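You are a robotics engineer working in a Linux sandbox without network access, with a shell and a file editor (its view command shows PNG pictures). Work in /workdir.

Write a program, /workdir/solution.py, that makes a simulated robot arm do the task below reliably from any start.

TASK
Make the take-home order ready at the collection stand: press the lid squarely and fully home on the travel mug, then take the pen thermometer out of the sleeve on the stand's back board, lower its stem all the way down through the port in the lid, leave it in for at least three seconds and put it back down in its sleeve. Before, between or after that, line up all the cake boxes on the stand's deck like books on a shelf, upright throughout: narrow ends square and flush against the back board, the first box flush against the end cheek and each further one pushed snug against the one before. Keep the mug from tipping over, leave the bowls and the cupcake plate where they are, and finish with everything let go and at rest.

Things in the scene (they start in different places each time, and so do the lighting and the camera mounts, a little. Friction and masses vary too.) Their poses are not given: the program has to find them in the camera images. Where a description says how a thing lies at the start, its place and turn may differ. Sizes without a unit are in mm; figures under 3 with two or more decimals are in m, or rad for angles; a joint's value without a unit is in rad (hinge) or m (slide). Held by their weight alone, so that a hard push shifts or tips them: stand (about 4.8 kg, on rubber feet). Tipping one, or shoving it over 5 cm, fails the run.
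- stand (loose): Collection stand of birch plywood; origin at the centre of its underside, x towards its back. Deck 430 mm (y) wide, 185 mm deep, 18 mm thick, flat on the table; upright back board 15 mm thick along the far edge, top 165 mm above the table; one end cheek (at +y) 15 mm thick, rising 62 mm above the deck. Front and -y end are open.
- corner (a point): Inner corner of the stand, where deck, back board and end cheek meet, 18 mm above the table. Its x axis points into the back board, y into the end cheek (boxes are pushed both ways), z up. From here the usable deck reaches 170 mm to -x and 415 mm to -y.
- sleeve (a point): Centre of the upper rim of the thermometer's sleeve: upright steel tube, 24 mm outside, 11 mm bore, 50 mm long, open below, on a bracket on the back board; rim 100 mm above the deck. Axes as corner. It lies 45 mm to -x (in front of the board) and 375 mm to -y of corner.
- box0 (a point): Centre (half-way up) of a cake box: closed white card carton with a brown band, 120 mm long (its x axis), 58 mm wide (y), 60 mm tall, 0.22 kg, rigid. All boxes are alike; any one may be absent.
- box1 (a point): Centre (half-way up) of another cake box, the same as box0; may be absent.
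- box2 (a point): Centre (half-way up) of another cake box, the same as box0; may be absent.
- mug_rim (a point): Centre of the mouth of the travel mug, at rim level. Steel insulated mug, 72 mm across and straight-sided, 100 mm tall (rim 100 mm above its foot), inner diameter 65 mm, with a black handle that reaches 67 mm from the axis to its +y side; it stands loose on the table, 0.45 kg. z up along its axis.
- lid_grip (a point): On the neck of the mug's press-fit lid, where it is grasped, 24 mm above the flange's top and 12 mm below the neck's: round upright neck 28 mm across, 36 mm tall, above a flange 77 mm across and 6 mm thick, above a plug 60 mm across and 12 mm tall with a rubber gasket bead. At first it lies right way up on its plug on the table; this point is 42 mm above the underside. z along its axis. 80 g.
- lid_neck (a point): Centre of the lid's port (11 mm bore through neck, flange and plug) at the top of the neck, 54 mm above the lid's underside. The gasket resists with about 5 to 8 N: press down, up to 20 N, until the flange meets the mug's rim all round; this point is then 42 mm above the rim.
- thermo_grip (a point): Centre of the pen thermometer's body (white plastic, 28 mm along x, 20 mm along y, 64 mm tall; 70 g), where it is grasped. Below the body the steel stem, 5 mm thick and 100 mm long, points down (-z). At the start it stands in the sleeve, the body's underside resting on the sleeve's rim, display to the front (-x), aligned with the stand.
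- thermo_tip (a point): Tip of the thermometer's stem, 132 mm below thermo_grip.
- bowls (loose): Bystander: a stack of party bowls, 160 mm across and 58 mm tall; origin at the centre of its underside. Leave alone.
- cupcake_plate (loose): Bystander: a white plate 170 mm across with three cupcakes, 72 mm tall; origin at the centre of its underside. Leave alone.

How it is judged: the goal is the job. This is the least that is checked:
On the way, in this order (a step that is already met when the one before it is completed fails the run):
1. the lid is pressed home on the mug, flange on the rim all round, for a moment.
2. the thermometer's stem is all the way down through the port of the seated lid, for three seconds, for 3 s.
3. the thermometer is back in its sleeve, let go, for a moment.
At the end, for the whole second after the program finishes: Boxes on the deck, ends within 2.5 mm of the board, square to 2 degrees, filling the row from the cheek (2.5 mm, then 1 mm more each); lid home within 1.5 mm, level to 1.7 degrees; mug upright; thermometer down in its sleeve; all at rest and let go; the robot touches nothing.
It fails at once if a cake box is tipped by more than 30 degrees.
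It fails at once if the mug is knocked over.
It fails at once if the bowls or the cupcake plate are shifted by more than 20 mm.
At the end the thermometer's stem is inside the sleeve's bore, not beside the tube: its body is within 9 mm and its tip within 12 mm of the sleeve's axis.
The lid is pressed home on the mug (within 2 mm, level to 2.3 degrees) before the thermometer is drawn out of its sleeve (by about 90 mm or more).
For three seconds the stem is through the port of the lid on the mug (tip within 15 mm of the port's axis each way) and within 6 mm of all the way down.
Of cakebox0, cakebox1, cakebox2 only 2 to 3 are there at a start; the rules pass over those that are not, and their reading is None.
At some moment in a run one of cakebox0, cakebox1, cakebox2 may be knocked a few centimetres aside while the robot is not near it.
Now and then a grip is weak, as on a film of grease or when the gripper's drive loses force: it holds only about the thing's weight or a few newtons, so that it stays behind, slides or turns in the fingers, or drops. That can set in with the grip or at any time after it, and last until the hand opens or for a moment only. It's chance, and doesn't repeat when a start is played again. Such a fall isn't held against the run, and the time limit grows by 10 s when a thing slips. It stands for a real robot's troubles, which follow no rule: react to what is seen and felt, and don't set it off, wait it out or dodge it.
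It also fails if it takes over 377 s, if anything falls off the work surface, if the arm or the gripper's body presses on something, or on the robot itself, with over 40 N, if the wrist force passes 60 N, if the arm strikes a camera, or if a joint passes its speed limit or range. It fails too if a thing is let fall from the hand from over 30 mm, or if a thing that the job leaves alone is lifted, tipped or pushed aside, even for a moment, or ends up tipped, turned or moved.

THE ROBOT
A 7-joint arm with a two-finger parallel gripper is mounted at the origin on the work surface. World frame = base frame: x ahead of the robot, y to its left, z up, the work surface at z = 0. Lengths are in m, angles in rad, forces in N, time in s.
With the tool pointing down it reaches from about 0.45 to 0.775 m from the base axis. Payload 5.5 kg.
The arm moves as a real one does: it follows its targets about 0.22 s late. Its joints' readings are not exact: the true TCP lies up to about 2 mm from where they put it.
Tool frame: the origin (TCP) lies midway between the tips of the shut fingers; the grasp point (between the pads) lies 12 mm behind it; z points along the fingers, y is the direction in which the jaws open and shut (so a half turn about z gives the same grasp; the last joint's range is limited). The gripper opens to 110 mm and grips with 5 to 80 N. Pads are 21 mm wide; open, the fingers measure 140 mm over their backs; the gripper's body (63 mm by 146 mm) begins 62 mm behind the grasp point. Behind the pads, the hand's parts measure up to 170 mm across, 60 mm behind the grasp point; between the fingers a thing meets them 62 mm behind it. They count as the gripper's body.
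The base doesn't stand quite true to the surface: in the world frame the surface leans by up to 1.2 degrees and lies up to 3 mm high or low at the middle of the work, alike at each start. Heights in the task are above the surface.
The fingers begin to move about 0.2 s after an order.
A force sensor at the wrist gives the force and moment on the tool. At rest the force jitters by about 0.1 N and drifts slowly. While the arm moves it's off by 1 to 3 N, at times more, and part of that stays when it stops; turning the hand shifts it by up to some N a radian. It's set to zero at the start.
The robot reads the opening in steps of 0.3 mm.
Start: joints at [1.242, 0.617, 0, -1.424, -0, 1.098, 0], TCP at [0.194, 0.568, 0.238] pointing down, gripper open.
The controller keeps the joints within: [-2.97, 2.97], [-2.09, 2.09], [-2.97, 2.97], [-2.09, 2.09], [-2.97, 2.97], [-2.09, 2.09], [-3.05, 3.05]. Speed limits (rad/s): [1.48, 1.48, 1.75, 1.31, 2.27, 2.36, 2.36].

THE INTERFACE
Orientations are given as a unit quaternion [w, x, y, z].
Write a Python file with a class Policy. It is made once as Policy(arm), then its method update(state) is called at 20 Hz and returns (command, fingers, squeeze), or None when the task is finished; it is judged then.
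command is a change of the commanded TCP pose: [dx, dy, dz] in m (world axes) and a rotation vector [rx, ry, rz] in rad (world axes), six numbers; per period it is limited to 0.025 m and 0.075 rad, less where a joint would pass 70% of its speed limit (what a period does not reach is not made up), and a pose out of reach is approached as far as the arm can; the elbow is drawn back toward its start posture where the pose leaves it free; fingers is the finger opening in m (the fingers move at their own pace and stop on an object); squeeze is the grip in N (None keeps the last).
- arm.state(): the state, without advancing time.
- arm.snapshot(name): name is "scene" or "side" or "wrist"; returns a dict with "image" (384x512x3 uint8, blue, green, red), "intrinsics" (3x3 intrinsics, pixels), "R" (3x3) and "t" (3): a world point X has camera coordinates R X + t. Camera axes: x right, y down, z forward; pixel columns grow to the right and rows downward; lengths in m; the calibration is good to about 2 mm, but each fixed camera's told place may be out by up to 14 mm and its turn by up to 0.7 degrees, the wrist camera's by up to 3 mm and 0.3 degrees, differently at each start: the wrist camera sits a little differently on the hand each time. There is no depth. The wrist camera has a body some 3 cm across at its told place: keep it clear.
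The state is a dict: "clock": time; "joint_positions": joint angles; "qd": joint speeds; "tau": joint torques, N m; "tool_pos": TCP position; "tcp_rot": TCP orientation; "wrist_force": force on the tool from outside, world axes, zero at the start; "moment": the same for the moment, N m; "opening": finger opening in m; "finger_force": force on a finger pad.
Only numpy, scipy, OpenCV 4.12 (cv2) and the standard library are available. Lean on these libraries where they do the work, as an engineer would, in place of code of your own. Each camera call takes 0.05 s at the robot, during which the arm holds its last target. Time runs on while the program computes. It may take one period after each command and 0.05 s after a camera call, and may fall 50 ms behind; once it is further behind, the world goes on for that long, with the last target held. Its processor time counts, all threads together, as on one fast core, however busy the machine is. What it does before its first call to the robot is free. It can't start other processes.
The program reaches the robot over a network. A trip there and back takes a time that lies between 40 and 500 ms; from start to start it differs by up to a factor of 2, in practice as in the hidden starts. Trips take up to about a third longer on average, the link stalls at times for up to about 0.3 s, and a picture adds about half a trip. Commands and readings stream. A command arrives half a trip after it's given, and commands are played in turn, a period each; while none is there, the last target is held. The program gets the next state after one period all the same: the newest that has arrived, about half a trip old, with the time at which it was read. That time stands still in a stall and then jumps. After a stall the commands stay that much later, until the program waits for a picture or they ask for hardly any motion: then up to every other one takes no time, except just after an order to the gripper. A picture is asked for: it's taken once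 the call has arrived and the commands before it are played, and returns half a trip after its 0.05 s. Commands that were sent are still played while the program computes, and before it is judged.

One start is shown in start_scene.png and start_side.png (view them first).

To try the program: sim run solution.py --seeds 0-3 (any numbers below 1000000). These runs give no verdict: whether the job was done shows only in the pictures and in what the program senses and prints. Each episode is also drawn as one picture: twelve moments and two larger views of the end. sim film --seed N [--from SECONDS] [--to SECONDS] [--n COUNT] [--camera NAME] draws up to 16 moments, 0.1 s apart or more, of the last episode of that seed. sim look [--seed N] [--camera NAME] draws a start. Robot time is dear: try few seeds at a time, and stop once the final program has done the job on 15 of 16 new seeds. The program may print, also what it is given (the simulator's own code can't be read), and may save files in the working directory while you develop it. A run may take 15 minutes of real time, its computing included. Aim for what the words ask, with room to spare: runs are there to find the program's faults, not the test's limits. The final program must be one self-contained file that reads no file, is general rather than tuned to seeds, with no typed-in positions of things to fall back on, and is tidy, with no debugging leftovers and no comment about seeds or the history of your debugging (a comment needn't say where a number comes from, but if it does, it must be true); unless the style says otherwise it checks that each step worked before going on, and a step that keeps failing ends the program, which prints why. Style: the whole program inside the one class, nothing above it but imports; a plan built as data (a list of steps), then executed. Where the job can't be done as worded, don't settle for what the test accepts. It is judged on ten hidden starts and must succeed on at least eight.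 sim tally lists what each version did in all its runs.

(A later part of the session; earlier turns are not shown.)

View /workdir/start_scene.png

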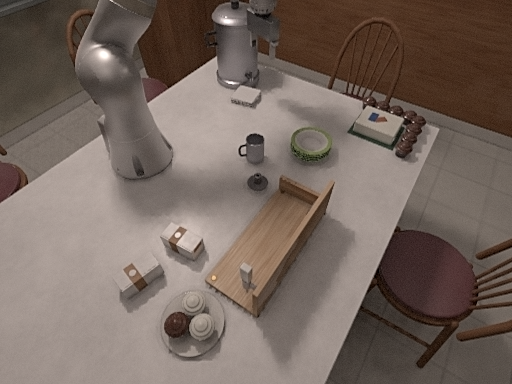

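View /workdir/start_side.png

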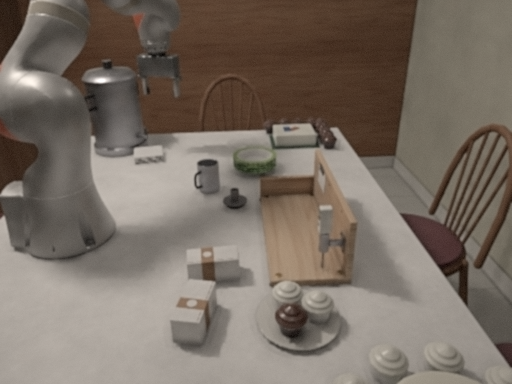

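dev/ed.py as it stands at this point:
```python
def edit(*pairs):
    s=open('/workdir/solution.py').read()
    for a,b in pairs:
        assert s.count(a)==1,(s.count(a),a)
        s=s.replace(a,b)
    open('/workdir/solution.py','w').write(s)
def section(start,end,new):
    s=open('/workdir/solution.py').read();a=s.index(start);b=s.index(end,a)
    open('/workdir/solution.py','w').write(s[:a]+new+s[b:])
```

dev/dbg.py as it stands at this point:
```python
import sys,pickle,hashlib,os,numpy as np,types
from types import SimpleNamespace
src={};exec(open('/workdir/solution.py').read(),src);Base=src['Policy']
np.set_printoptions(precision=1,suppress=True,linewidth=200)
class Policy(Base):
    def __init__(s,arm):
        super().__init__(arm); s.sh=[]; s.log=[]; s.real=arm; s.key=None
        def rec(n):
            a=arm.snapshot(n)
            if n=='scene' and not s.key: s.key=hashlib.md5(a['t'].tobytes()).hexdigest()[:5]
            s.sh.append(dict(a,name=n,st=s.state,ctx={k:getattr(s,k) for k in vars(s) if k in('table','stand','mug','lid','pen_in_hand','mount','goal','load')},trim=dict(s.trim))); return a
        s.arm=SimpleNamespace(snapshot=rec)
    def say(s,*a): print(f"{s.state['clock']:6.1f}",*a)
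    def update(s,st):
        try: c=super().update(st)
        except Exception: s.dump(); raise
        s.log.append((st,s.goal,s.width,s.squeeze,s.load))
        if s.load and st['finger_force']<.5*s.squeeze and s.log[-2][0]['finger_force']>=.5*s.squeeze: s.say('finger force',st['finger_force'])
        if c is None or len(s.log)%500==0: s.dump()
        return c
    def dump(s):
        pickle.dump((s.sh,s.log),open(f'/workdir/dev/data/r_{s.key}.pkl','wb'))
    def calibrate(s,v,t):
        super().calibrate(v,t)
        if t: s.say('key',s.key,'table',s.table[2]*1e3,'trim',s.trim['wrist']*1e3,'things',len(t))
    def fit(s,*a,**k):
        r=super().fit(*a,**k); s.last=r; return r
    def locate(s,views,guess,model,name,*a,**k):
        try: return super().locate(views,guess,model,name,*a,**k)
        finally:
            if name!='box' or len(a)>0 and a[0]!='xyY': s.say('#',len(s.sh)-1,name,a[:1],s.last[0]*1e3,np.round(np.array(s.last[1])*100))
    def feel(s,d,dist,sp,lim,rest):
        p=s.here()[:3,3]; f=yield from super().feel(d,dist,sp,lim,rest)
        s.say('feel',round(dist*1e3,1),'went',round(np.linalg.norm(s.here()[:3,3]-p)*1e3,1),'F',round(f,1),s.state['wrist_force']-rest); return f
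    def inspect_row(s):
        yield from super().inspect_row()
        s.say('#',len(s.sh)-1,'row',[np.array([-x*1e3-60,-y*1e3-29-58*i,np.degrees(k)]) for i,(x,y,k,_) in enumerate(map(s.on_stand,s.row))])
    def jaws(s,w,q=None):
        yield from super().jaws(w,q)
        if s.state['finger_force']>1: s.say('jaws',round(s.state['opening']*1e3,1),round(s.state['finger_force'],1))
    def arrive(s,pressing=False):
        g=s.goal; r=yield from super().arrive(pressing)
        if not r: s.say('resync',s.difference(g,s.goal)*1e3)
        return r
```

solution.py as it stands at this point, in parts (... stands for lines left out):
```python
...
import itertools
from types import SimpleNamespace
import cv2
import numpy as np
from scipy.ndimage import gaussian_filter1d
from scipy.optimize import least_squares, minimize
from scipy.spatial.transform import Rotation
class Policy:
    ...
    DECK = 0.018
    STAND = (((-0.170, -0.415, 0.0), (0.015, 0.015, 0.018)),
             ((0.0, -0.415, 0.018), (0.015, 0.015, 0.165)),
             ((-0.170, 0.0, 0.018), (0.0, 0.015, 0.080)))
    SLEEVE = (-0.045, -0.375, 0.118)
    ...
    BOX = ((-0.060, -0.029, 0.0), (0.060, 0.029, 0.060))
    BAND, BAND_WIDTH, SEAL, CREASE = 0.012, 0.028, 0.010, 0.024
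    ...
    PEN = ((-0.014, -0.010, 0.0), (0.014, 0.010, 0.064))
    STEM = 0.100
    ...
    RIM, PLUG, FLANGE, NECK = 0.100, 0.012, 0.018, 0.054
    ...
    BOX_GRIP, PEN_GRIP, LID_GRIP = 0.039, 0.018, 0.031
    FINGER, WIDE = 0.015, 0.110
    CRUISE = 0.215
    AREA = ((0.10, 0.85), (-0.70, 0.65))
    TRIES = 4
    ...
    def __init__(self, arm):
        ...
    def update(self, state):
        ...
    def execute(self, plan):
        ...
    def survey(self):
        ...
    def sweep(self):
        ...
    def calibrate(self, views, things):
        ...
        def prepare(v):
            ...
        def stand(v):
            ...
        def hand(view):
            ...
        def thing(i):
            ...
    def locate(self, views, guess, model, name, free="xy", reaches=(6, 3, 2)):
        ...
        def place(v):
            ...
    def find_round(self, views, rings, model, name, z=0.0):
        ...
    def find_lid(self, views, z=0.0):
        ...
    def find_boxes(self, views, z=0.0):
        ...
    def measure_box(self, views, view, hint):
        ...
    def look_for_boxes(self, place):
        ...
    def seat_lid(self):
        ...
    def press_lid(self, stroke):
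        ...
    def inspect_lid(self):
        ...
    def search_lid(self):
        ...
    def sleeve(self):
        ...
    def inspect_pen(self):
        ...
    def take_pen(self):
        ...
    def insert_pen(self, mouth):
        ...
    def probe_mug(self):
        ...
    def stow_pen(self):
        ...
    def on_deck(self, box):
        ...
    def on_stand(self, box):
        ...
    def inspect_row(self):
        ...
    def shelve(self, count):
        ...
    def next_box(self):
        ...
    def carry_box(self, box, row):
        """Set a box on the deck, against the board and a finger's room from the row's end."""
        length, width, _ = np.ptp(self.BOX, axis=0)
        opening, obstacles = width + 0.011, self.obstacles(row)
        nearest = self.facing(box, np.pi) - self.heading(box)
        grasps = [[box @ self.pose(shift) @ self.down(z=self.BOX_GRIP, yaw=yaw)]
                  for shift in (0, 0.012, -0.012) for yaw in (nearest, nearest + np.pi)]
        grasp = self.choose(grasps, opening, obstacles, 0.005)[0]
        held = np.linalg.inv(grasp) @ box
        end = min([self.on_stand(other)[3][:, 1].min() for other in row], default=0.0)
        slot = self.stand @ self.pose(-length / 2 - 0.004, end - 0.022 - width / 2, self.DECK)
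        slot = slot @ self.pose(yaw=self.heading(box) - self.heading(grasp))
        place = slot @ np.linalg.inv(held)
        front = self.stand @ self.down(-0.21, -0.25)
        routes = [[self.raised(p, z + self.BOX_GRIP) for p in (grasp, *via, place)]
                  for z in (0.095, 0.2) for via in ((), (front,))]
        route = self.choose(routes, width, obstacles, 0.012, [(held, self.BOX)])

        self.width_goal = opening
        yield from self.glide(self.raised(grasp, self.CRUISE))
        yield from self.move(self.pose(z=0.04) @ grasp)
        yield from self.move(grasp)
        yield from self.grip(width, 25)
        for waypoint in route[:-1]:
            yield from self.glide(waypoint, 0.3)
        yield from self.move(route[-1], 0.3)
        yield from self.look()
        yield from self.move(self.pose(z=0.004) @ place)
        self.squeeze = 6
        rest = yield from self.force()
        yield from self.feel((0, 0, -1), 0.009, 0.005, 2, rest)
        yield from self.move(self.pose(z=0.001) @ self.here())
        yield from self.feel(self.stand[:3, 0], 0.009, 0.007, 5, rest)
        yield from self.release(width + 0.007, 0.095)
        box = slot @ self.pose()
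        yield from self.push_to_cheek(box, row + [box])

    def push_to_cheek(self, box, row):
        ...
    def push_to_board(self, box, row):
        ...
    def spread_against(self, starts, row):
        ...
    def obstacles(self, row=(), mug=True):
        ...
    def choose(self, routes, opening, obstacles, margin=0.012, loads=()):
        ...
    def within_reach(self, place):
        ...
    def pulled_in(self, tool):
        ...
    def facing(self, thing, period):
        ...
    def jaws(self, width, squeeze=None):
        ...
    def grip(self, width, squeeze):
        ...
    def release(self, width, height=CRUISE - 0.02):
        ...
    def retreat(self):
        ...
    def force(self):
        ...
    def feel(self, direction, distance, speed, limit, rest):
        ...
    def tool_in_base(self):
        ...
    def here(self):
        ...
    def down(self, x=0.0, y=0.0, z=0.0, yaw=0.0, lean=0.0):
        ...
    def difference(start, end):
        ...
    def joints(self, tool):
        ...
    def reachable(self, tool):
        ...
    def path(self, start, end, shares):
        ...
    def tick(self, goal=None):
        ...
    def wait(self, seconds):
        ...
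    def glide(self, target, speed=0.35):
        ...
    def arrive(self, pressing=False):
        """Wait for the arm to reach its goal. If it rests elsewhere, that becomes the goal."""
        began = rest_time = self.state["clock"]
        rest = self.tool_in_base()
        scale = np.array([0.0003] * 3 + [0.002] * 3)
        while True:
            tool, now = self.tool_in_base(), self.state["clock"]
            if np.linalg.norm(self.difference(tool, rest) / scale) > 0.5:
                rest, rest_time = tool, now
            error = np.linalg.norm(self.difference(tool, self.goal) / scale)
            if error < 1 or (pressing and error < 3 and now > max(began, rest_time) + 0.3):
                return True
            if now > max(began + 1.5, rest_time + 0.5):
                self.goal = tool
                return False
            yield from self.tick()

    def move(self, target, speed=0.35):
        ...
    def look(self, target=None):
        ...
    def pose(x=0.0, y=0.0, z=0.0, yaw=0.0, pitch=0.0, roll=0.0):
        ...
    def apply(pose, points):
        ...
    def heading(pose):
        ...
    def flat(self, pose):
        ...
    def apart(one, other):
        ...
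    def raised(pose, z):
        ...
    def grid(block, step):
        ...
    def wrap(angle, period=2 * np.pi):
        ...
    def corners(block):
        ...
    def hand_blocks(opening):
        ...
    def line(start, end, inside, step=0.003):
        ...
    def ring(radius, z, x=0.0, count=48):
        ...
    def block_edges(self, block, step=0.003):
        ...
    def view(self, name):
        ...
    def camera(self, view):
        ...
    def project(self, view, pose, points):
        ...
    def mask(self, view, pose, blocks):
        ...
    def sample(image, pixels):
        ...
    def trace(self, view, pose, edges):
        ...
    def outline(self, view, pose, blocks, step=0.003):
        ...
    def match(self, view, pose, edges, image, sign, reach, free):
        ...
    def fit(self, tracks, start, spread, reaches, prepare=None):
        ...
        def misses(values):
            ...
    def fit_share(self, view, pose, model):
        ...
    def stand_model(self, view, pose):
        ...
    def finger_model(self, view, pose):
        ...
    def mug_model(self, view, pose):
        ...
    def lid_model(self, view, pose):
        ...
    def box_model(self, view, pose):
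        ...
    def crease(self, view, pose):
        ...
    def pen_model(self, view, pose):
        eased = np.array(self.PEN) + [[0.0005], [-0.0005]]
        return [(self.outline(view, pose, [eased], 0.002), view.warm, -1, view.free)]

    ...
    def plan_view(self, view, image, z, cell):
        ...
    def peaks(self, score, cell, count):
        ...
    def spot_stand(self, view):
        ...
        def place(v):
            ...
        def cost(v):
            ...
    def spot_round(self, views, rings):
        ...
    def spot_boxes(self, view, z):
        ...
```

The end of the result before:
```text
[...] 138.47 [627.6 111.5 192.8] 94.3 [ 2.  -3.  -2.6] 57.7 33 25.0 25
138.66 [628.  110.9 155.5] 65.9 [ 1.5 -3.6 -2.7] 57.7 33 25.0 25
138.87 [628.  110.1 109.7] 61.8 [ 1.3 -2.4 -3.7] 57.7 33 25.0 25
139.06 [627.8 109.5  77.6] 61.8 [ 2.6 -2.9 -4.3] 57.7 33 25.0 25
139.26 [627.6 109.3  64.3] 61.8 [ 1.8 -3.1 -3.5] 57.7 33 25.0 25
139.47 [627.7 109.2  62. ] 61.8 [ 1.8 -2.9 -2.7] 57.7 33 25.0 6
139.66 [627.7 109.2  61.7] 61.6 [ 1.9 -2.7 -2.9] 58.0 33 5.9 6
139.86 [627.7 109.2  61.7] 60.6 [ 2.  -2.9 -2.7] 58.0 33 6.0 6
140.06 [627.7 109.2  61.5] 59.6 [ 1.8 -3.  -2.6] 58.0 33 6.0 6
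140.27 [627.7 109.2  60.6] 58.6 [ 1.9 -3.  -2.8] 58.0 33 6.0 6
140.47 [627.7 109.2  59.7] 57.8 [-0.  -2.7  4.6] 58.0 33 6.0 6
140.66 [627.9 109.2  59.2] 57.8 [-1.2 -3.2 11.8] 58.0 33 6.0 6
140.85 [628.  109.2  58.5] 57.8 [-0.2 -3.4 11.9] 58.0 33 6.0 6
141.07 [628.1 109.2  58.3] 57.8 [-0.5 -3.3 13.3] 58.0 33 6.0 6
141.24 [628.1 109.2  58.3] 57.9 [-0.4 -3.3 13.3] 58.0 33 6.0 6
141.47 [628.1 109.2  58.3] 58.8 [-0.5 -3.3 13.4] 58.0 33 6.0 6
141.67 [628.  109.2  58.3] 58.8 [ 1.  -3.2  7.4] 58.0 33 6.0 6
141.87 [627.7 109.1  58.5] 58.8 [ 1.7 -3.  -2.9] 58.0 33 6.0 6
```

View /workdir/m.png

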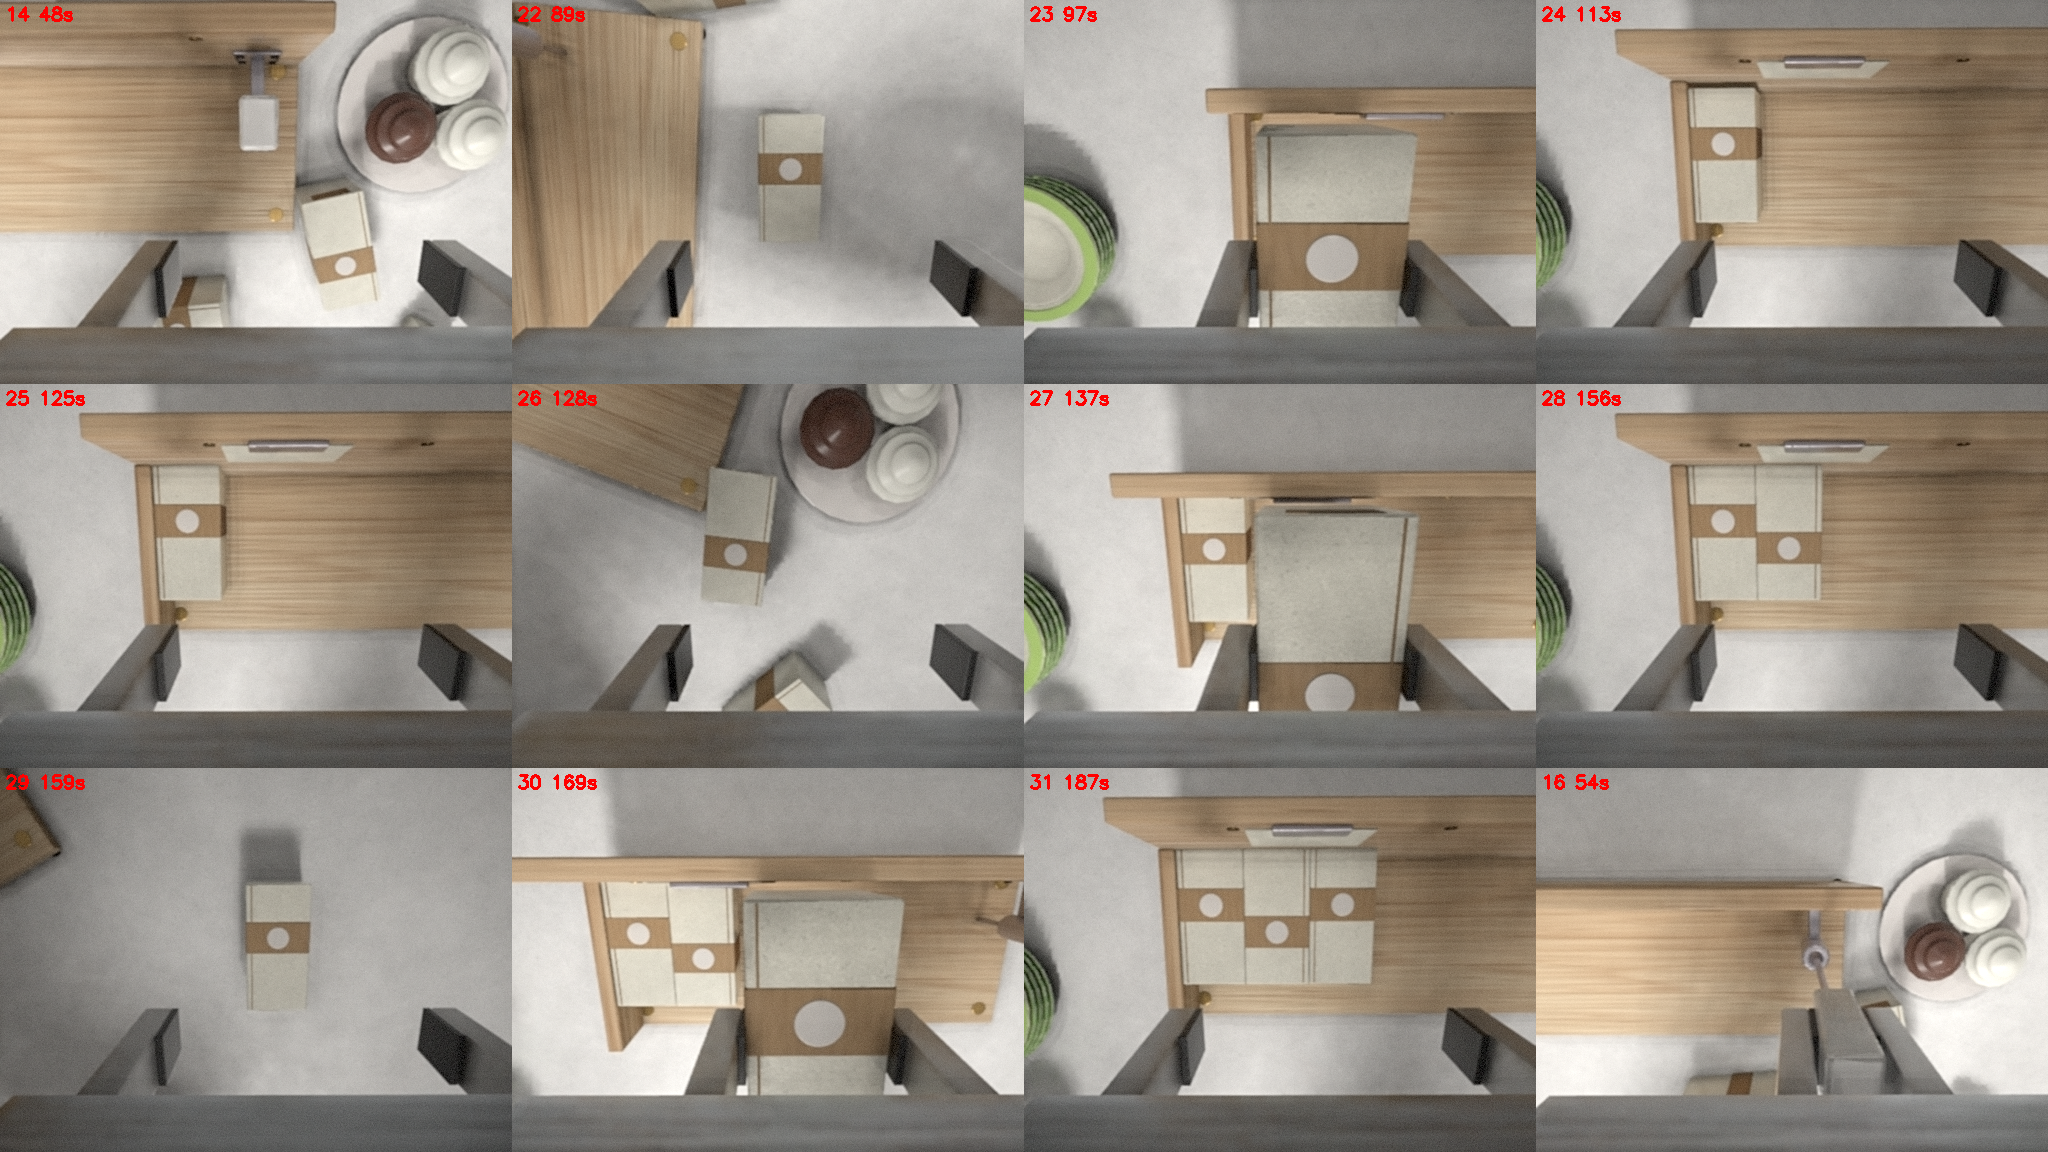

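```bash
cd /workdir/dev; python3 - <<'E'
from ed import *
edit(("[eased], 0.002), view.warm, -1, view.free)]","[eased], 0.002), view.grey - 2 * view.warm, 1, view.free)]"),
("error < 3 and now","error < 7 and now"),
("slot = self.stand @ self.pose(-length / 2 - 0.004, end","slot = self.stand @ self.pose(-length / 2 - 0.025, end"),
("for z in (0.095, 0.2) for via","for z in (0.1, 0.2) for via"),
("self.grip(width, 25)","self.grip(width, 8)"),
('''        yield from self.move(route[-1], 0.3)
        yield from self.look()
        yield from self.move(self.pose(z=0.004) @ place)
        self.squeeze = 6
        rest = yield from self.force()
        yield from self.feel((0, 0, -1), 0.009, 0.005, 2, rest)
        yield from self.move(self.pose(z=0.001) @ self.here())
        yield from self.feel(self.stand[:3, 0], 0.009, 0.007, 5, rest)
        yield from self.release(width + 0.007, 0.095)
        box = slot @ self.pose()
''','''        yield from self.move(route[-1], 0.3)
        yield from self.glide(self.pose(z=0.005) @ place, 0.12)
        yield from self.arrive(pressing=True)
        rest = yield from self.force()
        yield from self.feel((0, 0, -1), 0.009, 0.005, 1.5, rest)
        yield from self.glide(self.pose(z=0.0015) @ self.here())
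        inward = self.stand[:3, 0]
        yield from self.glide(self.pose(*(0.02 * inward)) @ self.here())
        yield from self.feel(inward, 0.008, 0.007, 6, rest)
        yield from self.release(width + 0.007, 0.095)
        box = self.pose(*(0.025 * inward)) @ slot
'''))
E
sed -i "s/s.key=hashlib.md5(a\['t'\].tobytes()).hexdigest()\[:5\]/s.key=hashlib.md5(a['t'].tobytes()).hexdigest()[:5]+str(len(os.listdir('\/workdir\/dev\/data')))/" dbg.py
cd ..; sim run dev/dbg.py --seeds 14,10,7 2>&1 | cut -c1-170
```

```text
seed 14: ran (169.63 s, 5.08 s of it while the program computed)
  peaks (forces smoothed over 0.04 s; joint_speed as a share of its limit): {'wrist_N': 17.14, 'joint_speed': 0.49}
  printed:
      18.2 # 8 mug () [1.2 1.1] [92. 60.  0.  0.  0.  0.  0.]
      18.2 # 8 lid () [-0.6  0.1] [86. 85. 57.  0.  0. 25. 90.]
      18.2 key e0c4c25 table [  0.9 -13.7 999.9   1.3] trim [ 1.3  3.2 -0.1 -2.7 -0.6 -1.2  2.8] things 5
      24.9 # 9 mug () [0.6 0.9] [85.]
      27.6 # 10 lid () [ 0.6 -0.1] [82.]
      30.6 jaws 28.1 7.0
      33.8 # 11 lid ('xyz',) [ 0.9 -0.1  0.1] [93.]
      38.8 feel 17.0 went 17.1 F 15.2 [-1.8  0.3 15.2]
      42.7 # 13 lid ('xyzPR',) [-0.8  0.  -1.6 -0.3  0.7] [96. 97.]
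      46.6 # 14 thermometer ('xyY',) [ 0.1  0.5 -6.6] [86.]
      50.1 jaws 20.1 7.0
      59.5 feel 9.0 went 8.8 F 0.3 [-0.1 -0.  -0.1]
      66.3 feel 8.0 went 8.0 F 5.1 [-0.1 -0.9  5.1]
      77.5 feel 9.0 went 8.8 F 0.2 [ 0.2 -0.1 -0.1]
      82.6 feel 8.0 went 3.9 F 14.9 [-2.7  1.  14.9]
      86.0 # 21 thermometer ('xyY',) [ 0.1  0.  -9.9] [94.]
      93.0 jaws 58.0 8.0
     100.3 feel 9.0 went 5.2 F 18.1 [-2.7 -0.  18.1]
     103.0 feel 8.0 went 8.0 F 14.9 [-15.   -0.1   5.5]
     108.0 jaws 58.9 6.0
     111.9 # 23 row [array([-0.3, -0. ,  0. ])]
     119.7 jaws 58.0 8.0
     128.0 feel 9.0 went 6.7 F 18.5 [-2.9  0.7 18.5]
     130.6 feel 8.0 went 8.0 F 15.1 [-15.1   0.7   4.5]
     135.6 jaws 58.9 6.0
     139.6 # 25 row [array([-0.3,  0.1,  0. ]), array([-0.3,  0.3,  0. ])]
     147.7 jaws 58.0 8.0
     155.2 feel 9.0 went 5.0 F 18.5 [-2.4 -0.1 18.5]
     158.1 feel 8.0 went 8.0 F 12.2 [-12.3  -0.2   5.1]
     163.2 jaws 59.8 6.0
     167.5 # 27 row [array([-0.3,  0.1, -0. ]), array([-0.3,  0.2,  0. ]), array([-0.3,  0.4, -0. ])]
    168 s: the order is ready.
seed 10: ran (132.25 s, 4.24 s of it while the program computed)
  peaks (forces smoothed over 0.04 s; joint_speed as a share of its limit): {'wrist_N': 17.51, 'joint_speed': 0.48}
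  printed:
      17.9 # 8 mug () [ 1.4 -0.7] [90. 64.  0.  0.  0.  0.  0.]
      17.9 # 8 lid () [-0.6  0.5] [65. 72. 67.  0.  0. 75. 90.]
      17.9 key e601925 table [  3.8 -14.8 999.9   0.9] trim [-1.3  3.1  1.3 -3.8 -0.6 -1.6 -0.6] things 4
      24.2 # 9 mug () [0.4 1.8] [67.]
      26.2 # 10 lid () [ 0.9 -0.4] [83.]
      29.1 jaws 28.1 7.0
      31.8 # 11 lid ('xyz',) [ 0.9  0.1 -0.3] [75.]
      36.4 feel 17.0 went 17.1 F 15.4 [-0.7 -3.  15.4]
      40.2 # 13 lid ('xyzPR',) [-0.2 -0.6 -1.1 -6.  -5.4] [93. 94.]
      43.4 # 14 thermometer ('xyY',) [-1.4  0.9 12.3] [72.]
      46.5 jaws 20.1 7.0
      55.0 feel 9.0 went 8.8 F 0.1 [-0.1 -0.   0.1]
      61.2 feel 8.0 went 6.6 F 15.9 [-1.9 -1.3 15.9]
      71.8 feel 9.0 went 8.8 F 0.3 [-0.1  0.   0.1]
      76.7 feel 8.0 went 3.9 F 13.3 [-3.1  1.3 13.2]
      79.7 # 21 thermometer ('xyY',) [  0.2   0.5 -19. ] [59.]
      87.1 jaws 58.0 8.0
      93.4 feel 9.0 went 5.2 F 19.3 [-4.   0.7 19.3]
      96.0 feel 8.0 went 8.0 F 15.3 [-15.3  -0.7   5.4]
     101.0 jaws 58.6 6.0
     104.8 # 23 row [array([-0.3,  0.2, -0.1])]
     112.4 jaws 58.0 8.0
     119.2 feel 9.0 went 4.7 F 18.8 [-3.4  0.4 18.7]
     121.6 feel 8.0 went 8.0 F 11.0 [-11.   -0.2   4.8]
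     126.3 jaws 59.2 6.0
     130.2 # 25 row [array([-0.3,  0.1,  0.1]), array([-0.3,  0.1,  0. ])]
    131 s: the order is ready.
seed 7: ran (141.57 s, 4.24 s of it while the program computed)
  peaks (forces smoothed over 0.04 s; joint_speed as a share of its limit): {'wrist_N': 17.14, 'joint_speed': 0.47}
  printed:
      17.2 # 8 mug () [-1.4 -0.4] [ 88. 100.   0.   0.   0.   0.   0.]
      17.2 # 8 lid () [ 0.5 -1.2] [70. 78. 71.  0. 25. 70.  0.]
      17.2 key 05f9825 table [ -2.1 -17.2 999.9   2.2] trim [-0.8  1.5 -0.6 -5.9  2.9 -6.1  2.7] things 3
      25.1 resync [-0.   0.  -0.   0.1  0.1  9. ]
      30.5 # 10 mug () [ 0.2 -0.5] [81.]
      33.0 # 11 lid () [-0.2 -0.5] [82.]
      35.7 jaws 27.8 7.0
      38.9 # 12 lid ('xyz',) [1.1 0.1 0.2] [78.]
      43.6 feel 17.0 went 17.1 F 15.0 [-0.7  0.6 15. ]
      47.4 # 14 lid ('xyzPR',) [-0.7 -0.2 -0.6 -0.5 -2.4] [100.  92.]
      50.6 # 15 thermometer ('xyY',) [-0.   0.  15.2] [71.]
      53.8 jaws 20.1 7.0
      62.3 feel 9.0 went 8.8 F 0.2 [-0.  -0.  -0.1]
      69.3 feel 8.0 went 7.9 F 15.0 [-1.5 -1.9 15.1]
      79.8 feel 9.0 went 8.8 F 0.2 [ 0.1  0.1 -0.1]
      84.6 feel 8.0 went 3.8 F 13.1 [-3.2  0.2 13.2]
      87.6 # 22 thermometer ('xyY',) [0.2 0.5 3.6] [76.]
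      94.0 jaws 58.0 8.0
     100.4 feel 9.0 went 3.2 F 18.7 [-4.5  2.1 18.7]
     103.0 feel 8.0 went 8.0 F 15.6 [-15.4  -3.3   6.2]
     107.7 jaws 59.2 6.0
     111.4 # 24 row [array([-0.2, -0.3, -0.1])]
     119.9 jaws 58.0 8.0
     128.0 feel 9.0 went 2.0 F 15.3 [-2.3  0.7 15.3]
     130.7 feel 8.0 went 8.0 F 14.0 [-13.8  -2.6   2.4]
     135.5 jaws 58.9 6.0
     139.5 # 26 row [array([-0.3, -0.1, -0.1]), array([-0.3,  0.3,  0.1])]
    140 s: the order is ready.
seed 7 drawn, picture: /workdir/pics/film_29_7.png
seed 10 drawn, picture: /workdir/pics/film_29_10.png
seed 14 drawn, picture: /workdir/pics/film_29_14.png
3 run
```

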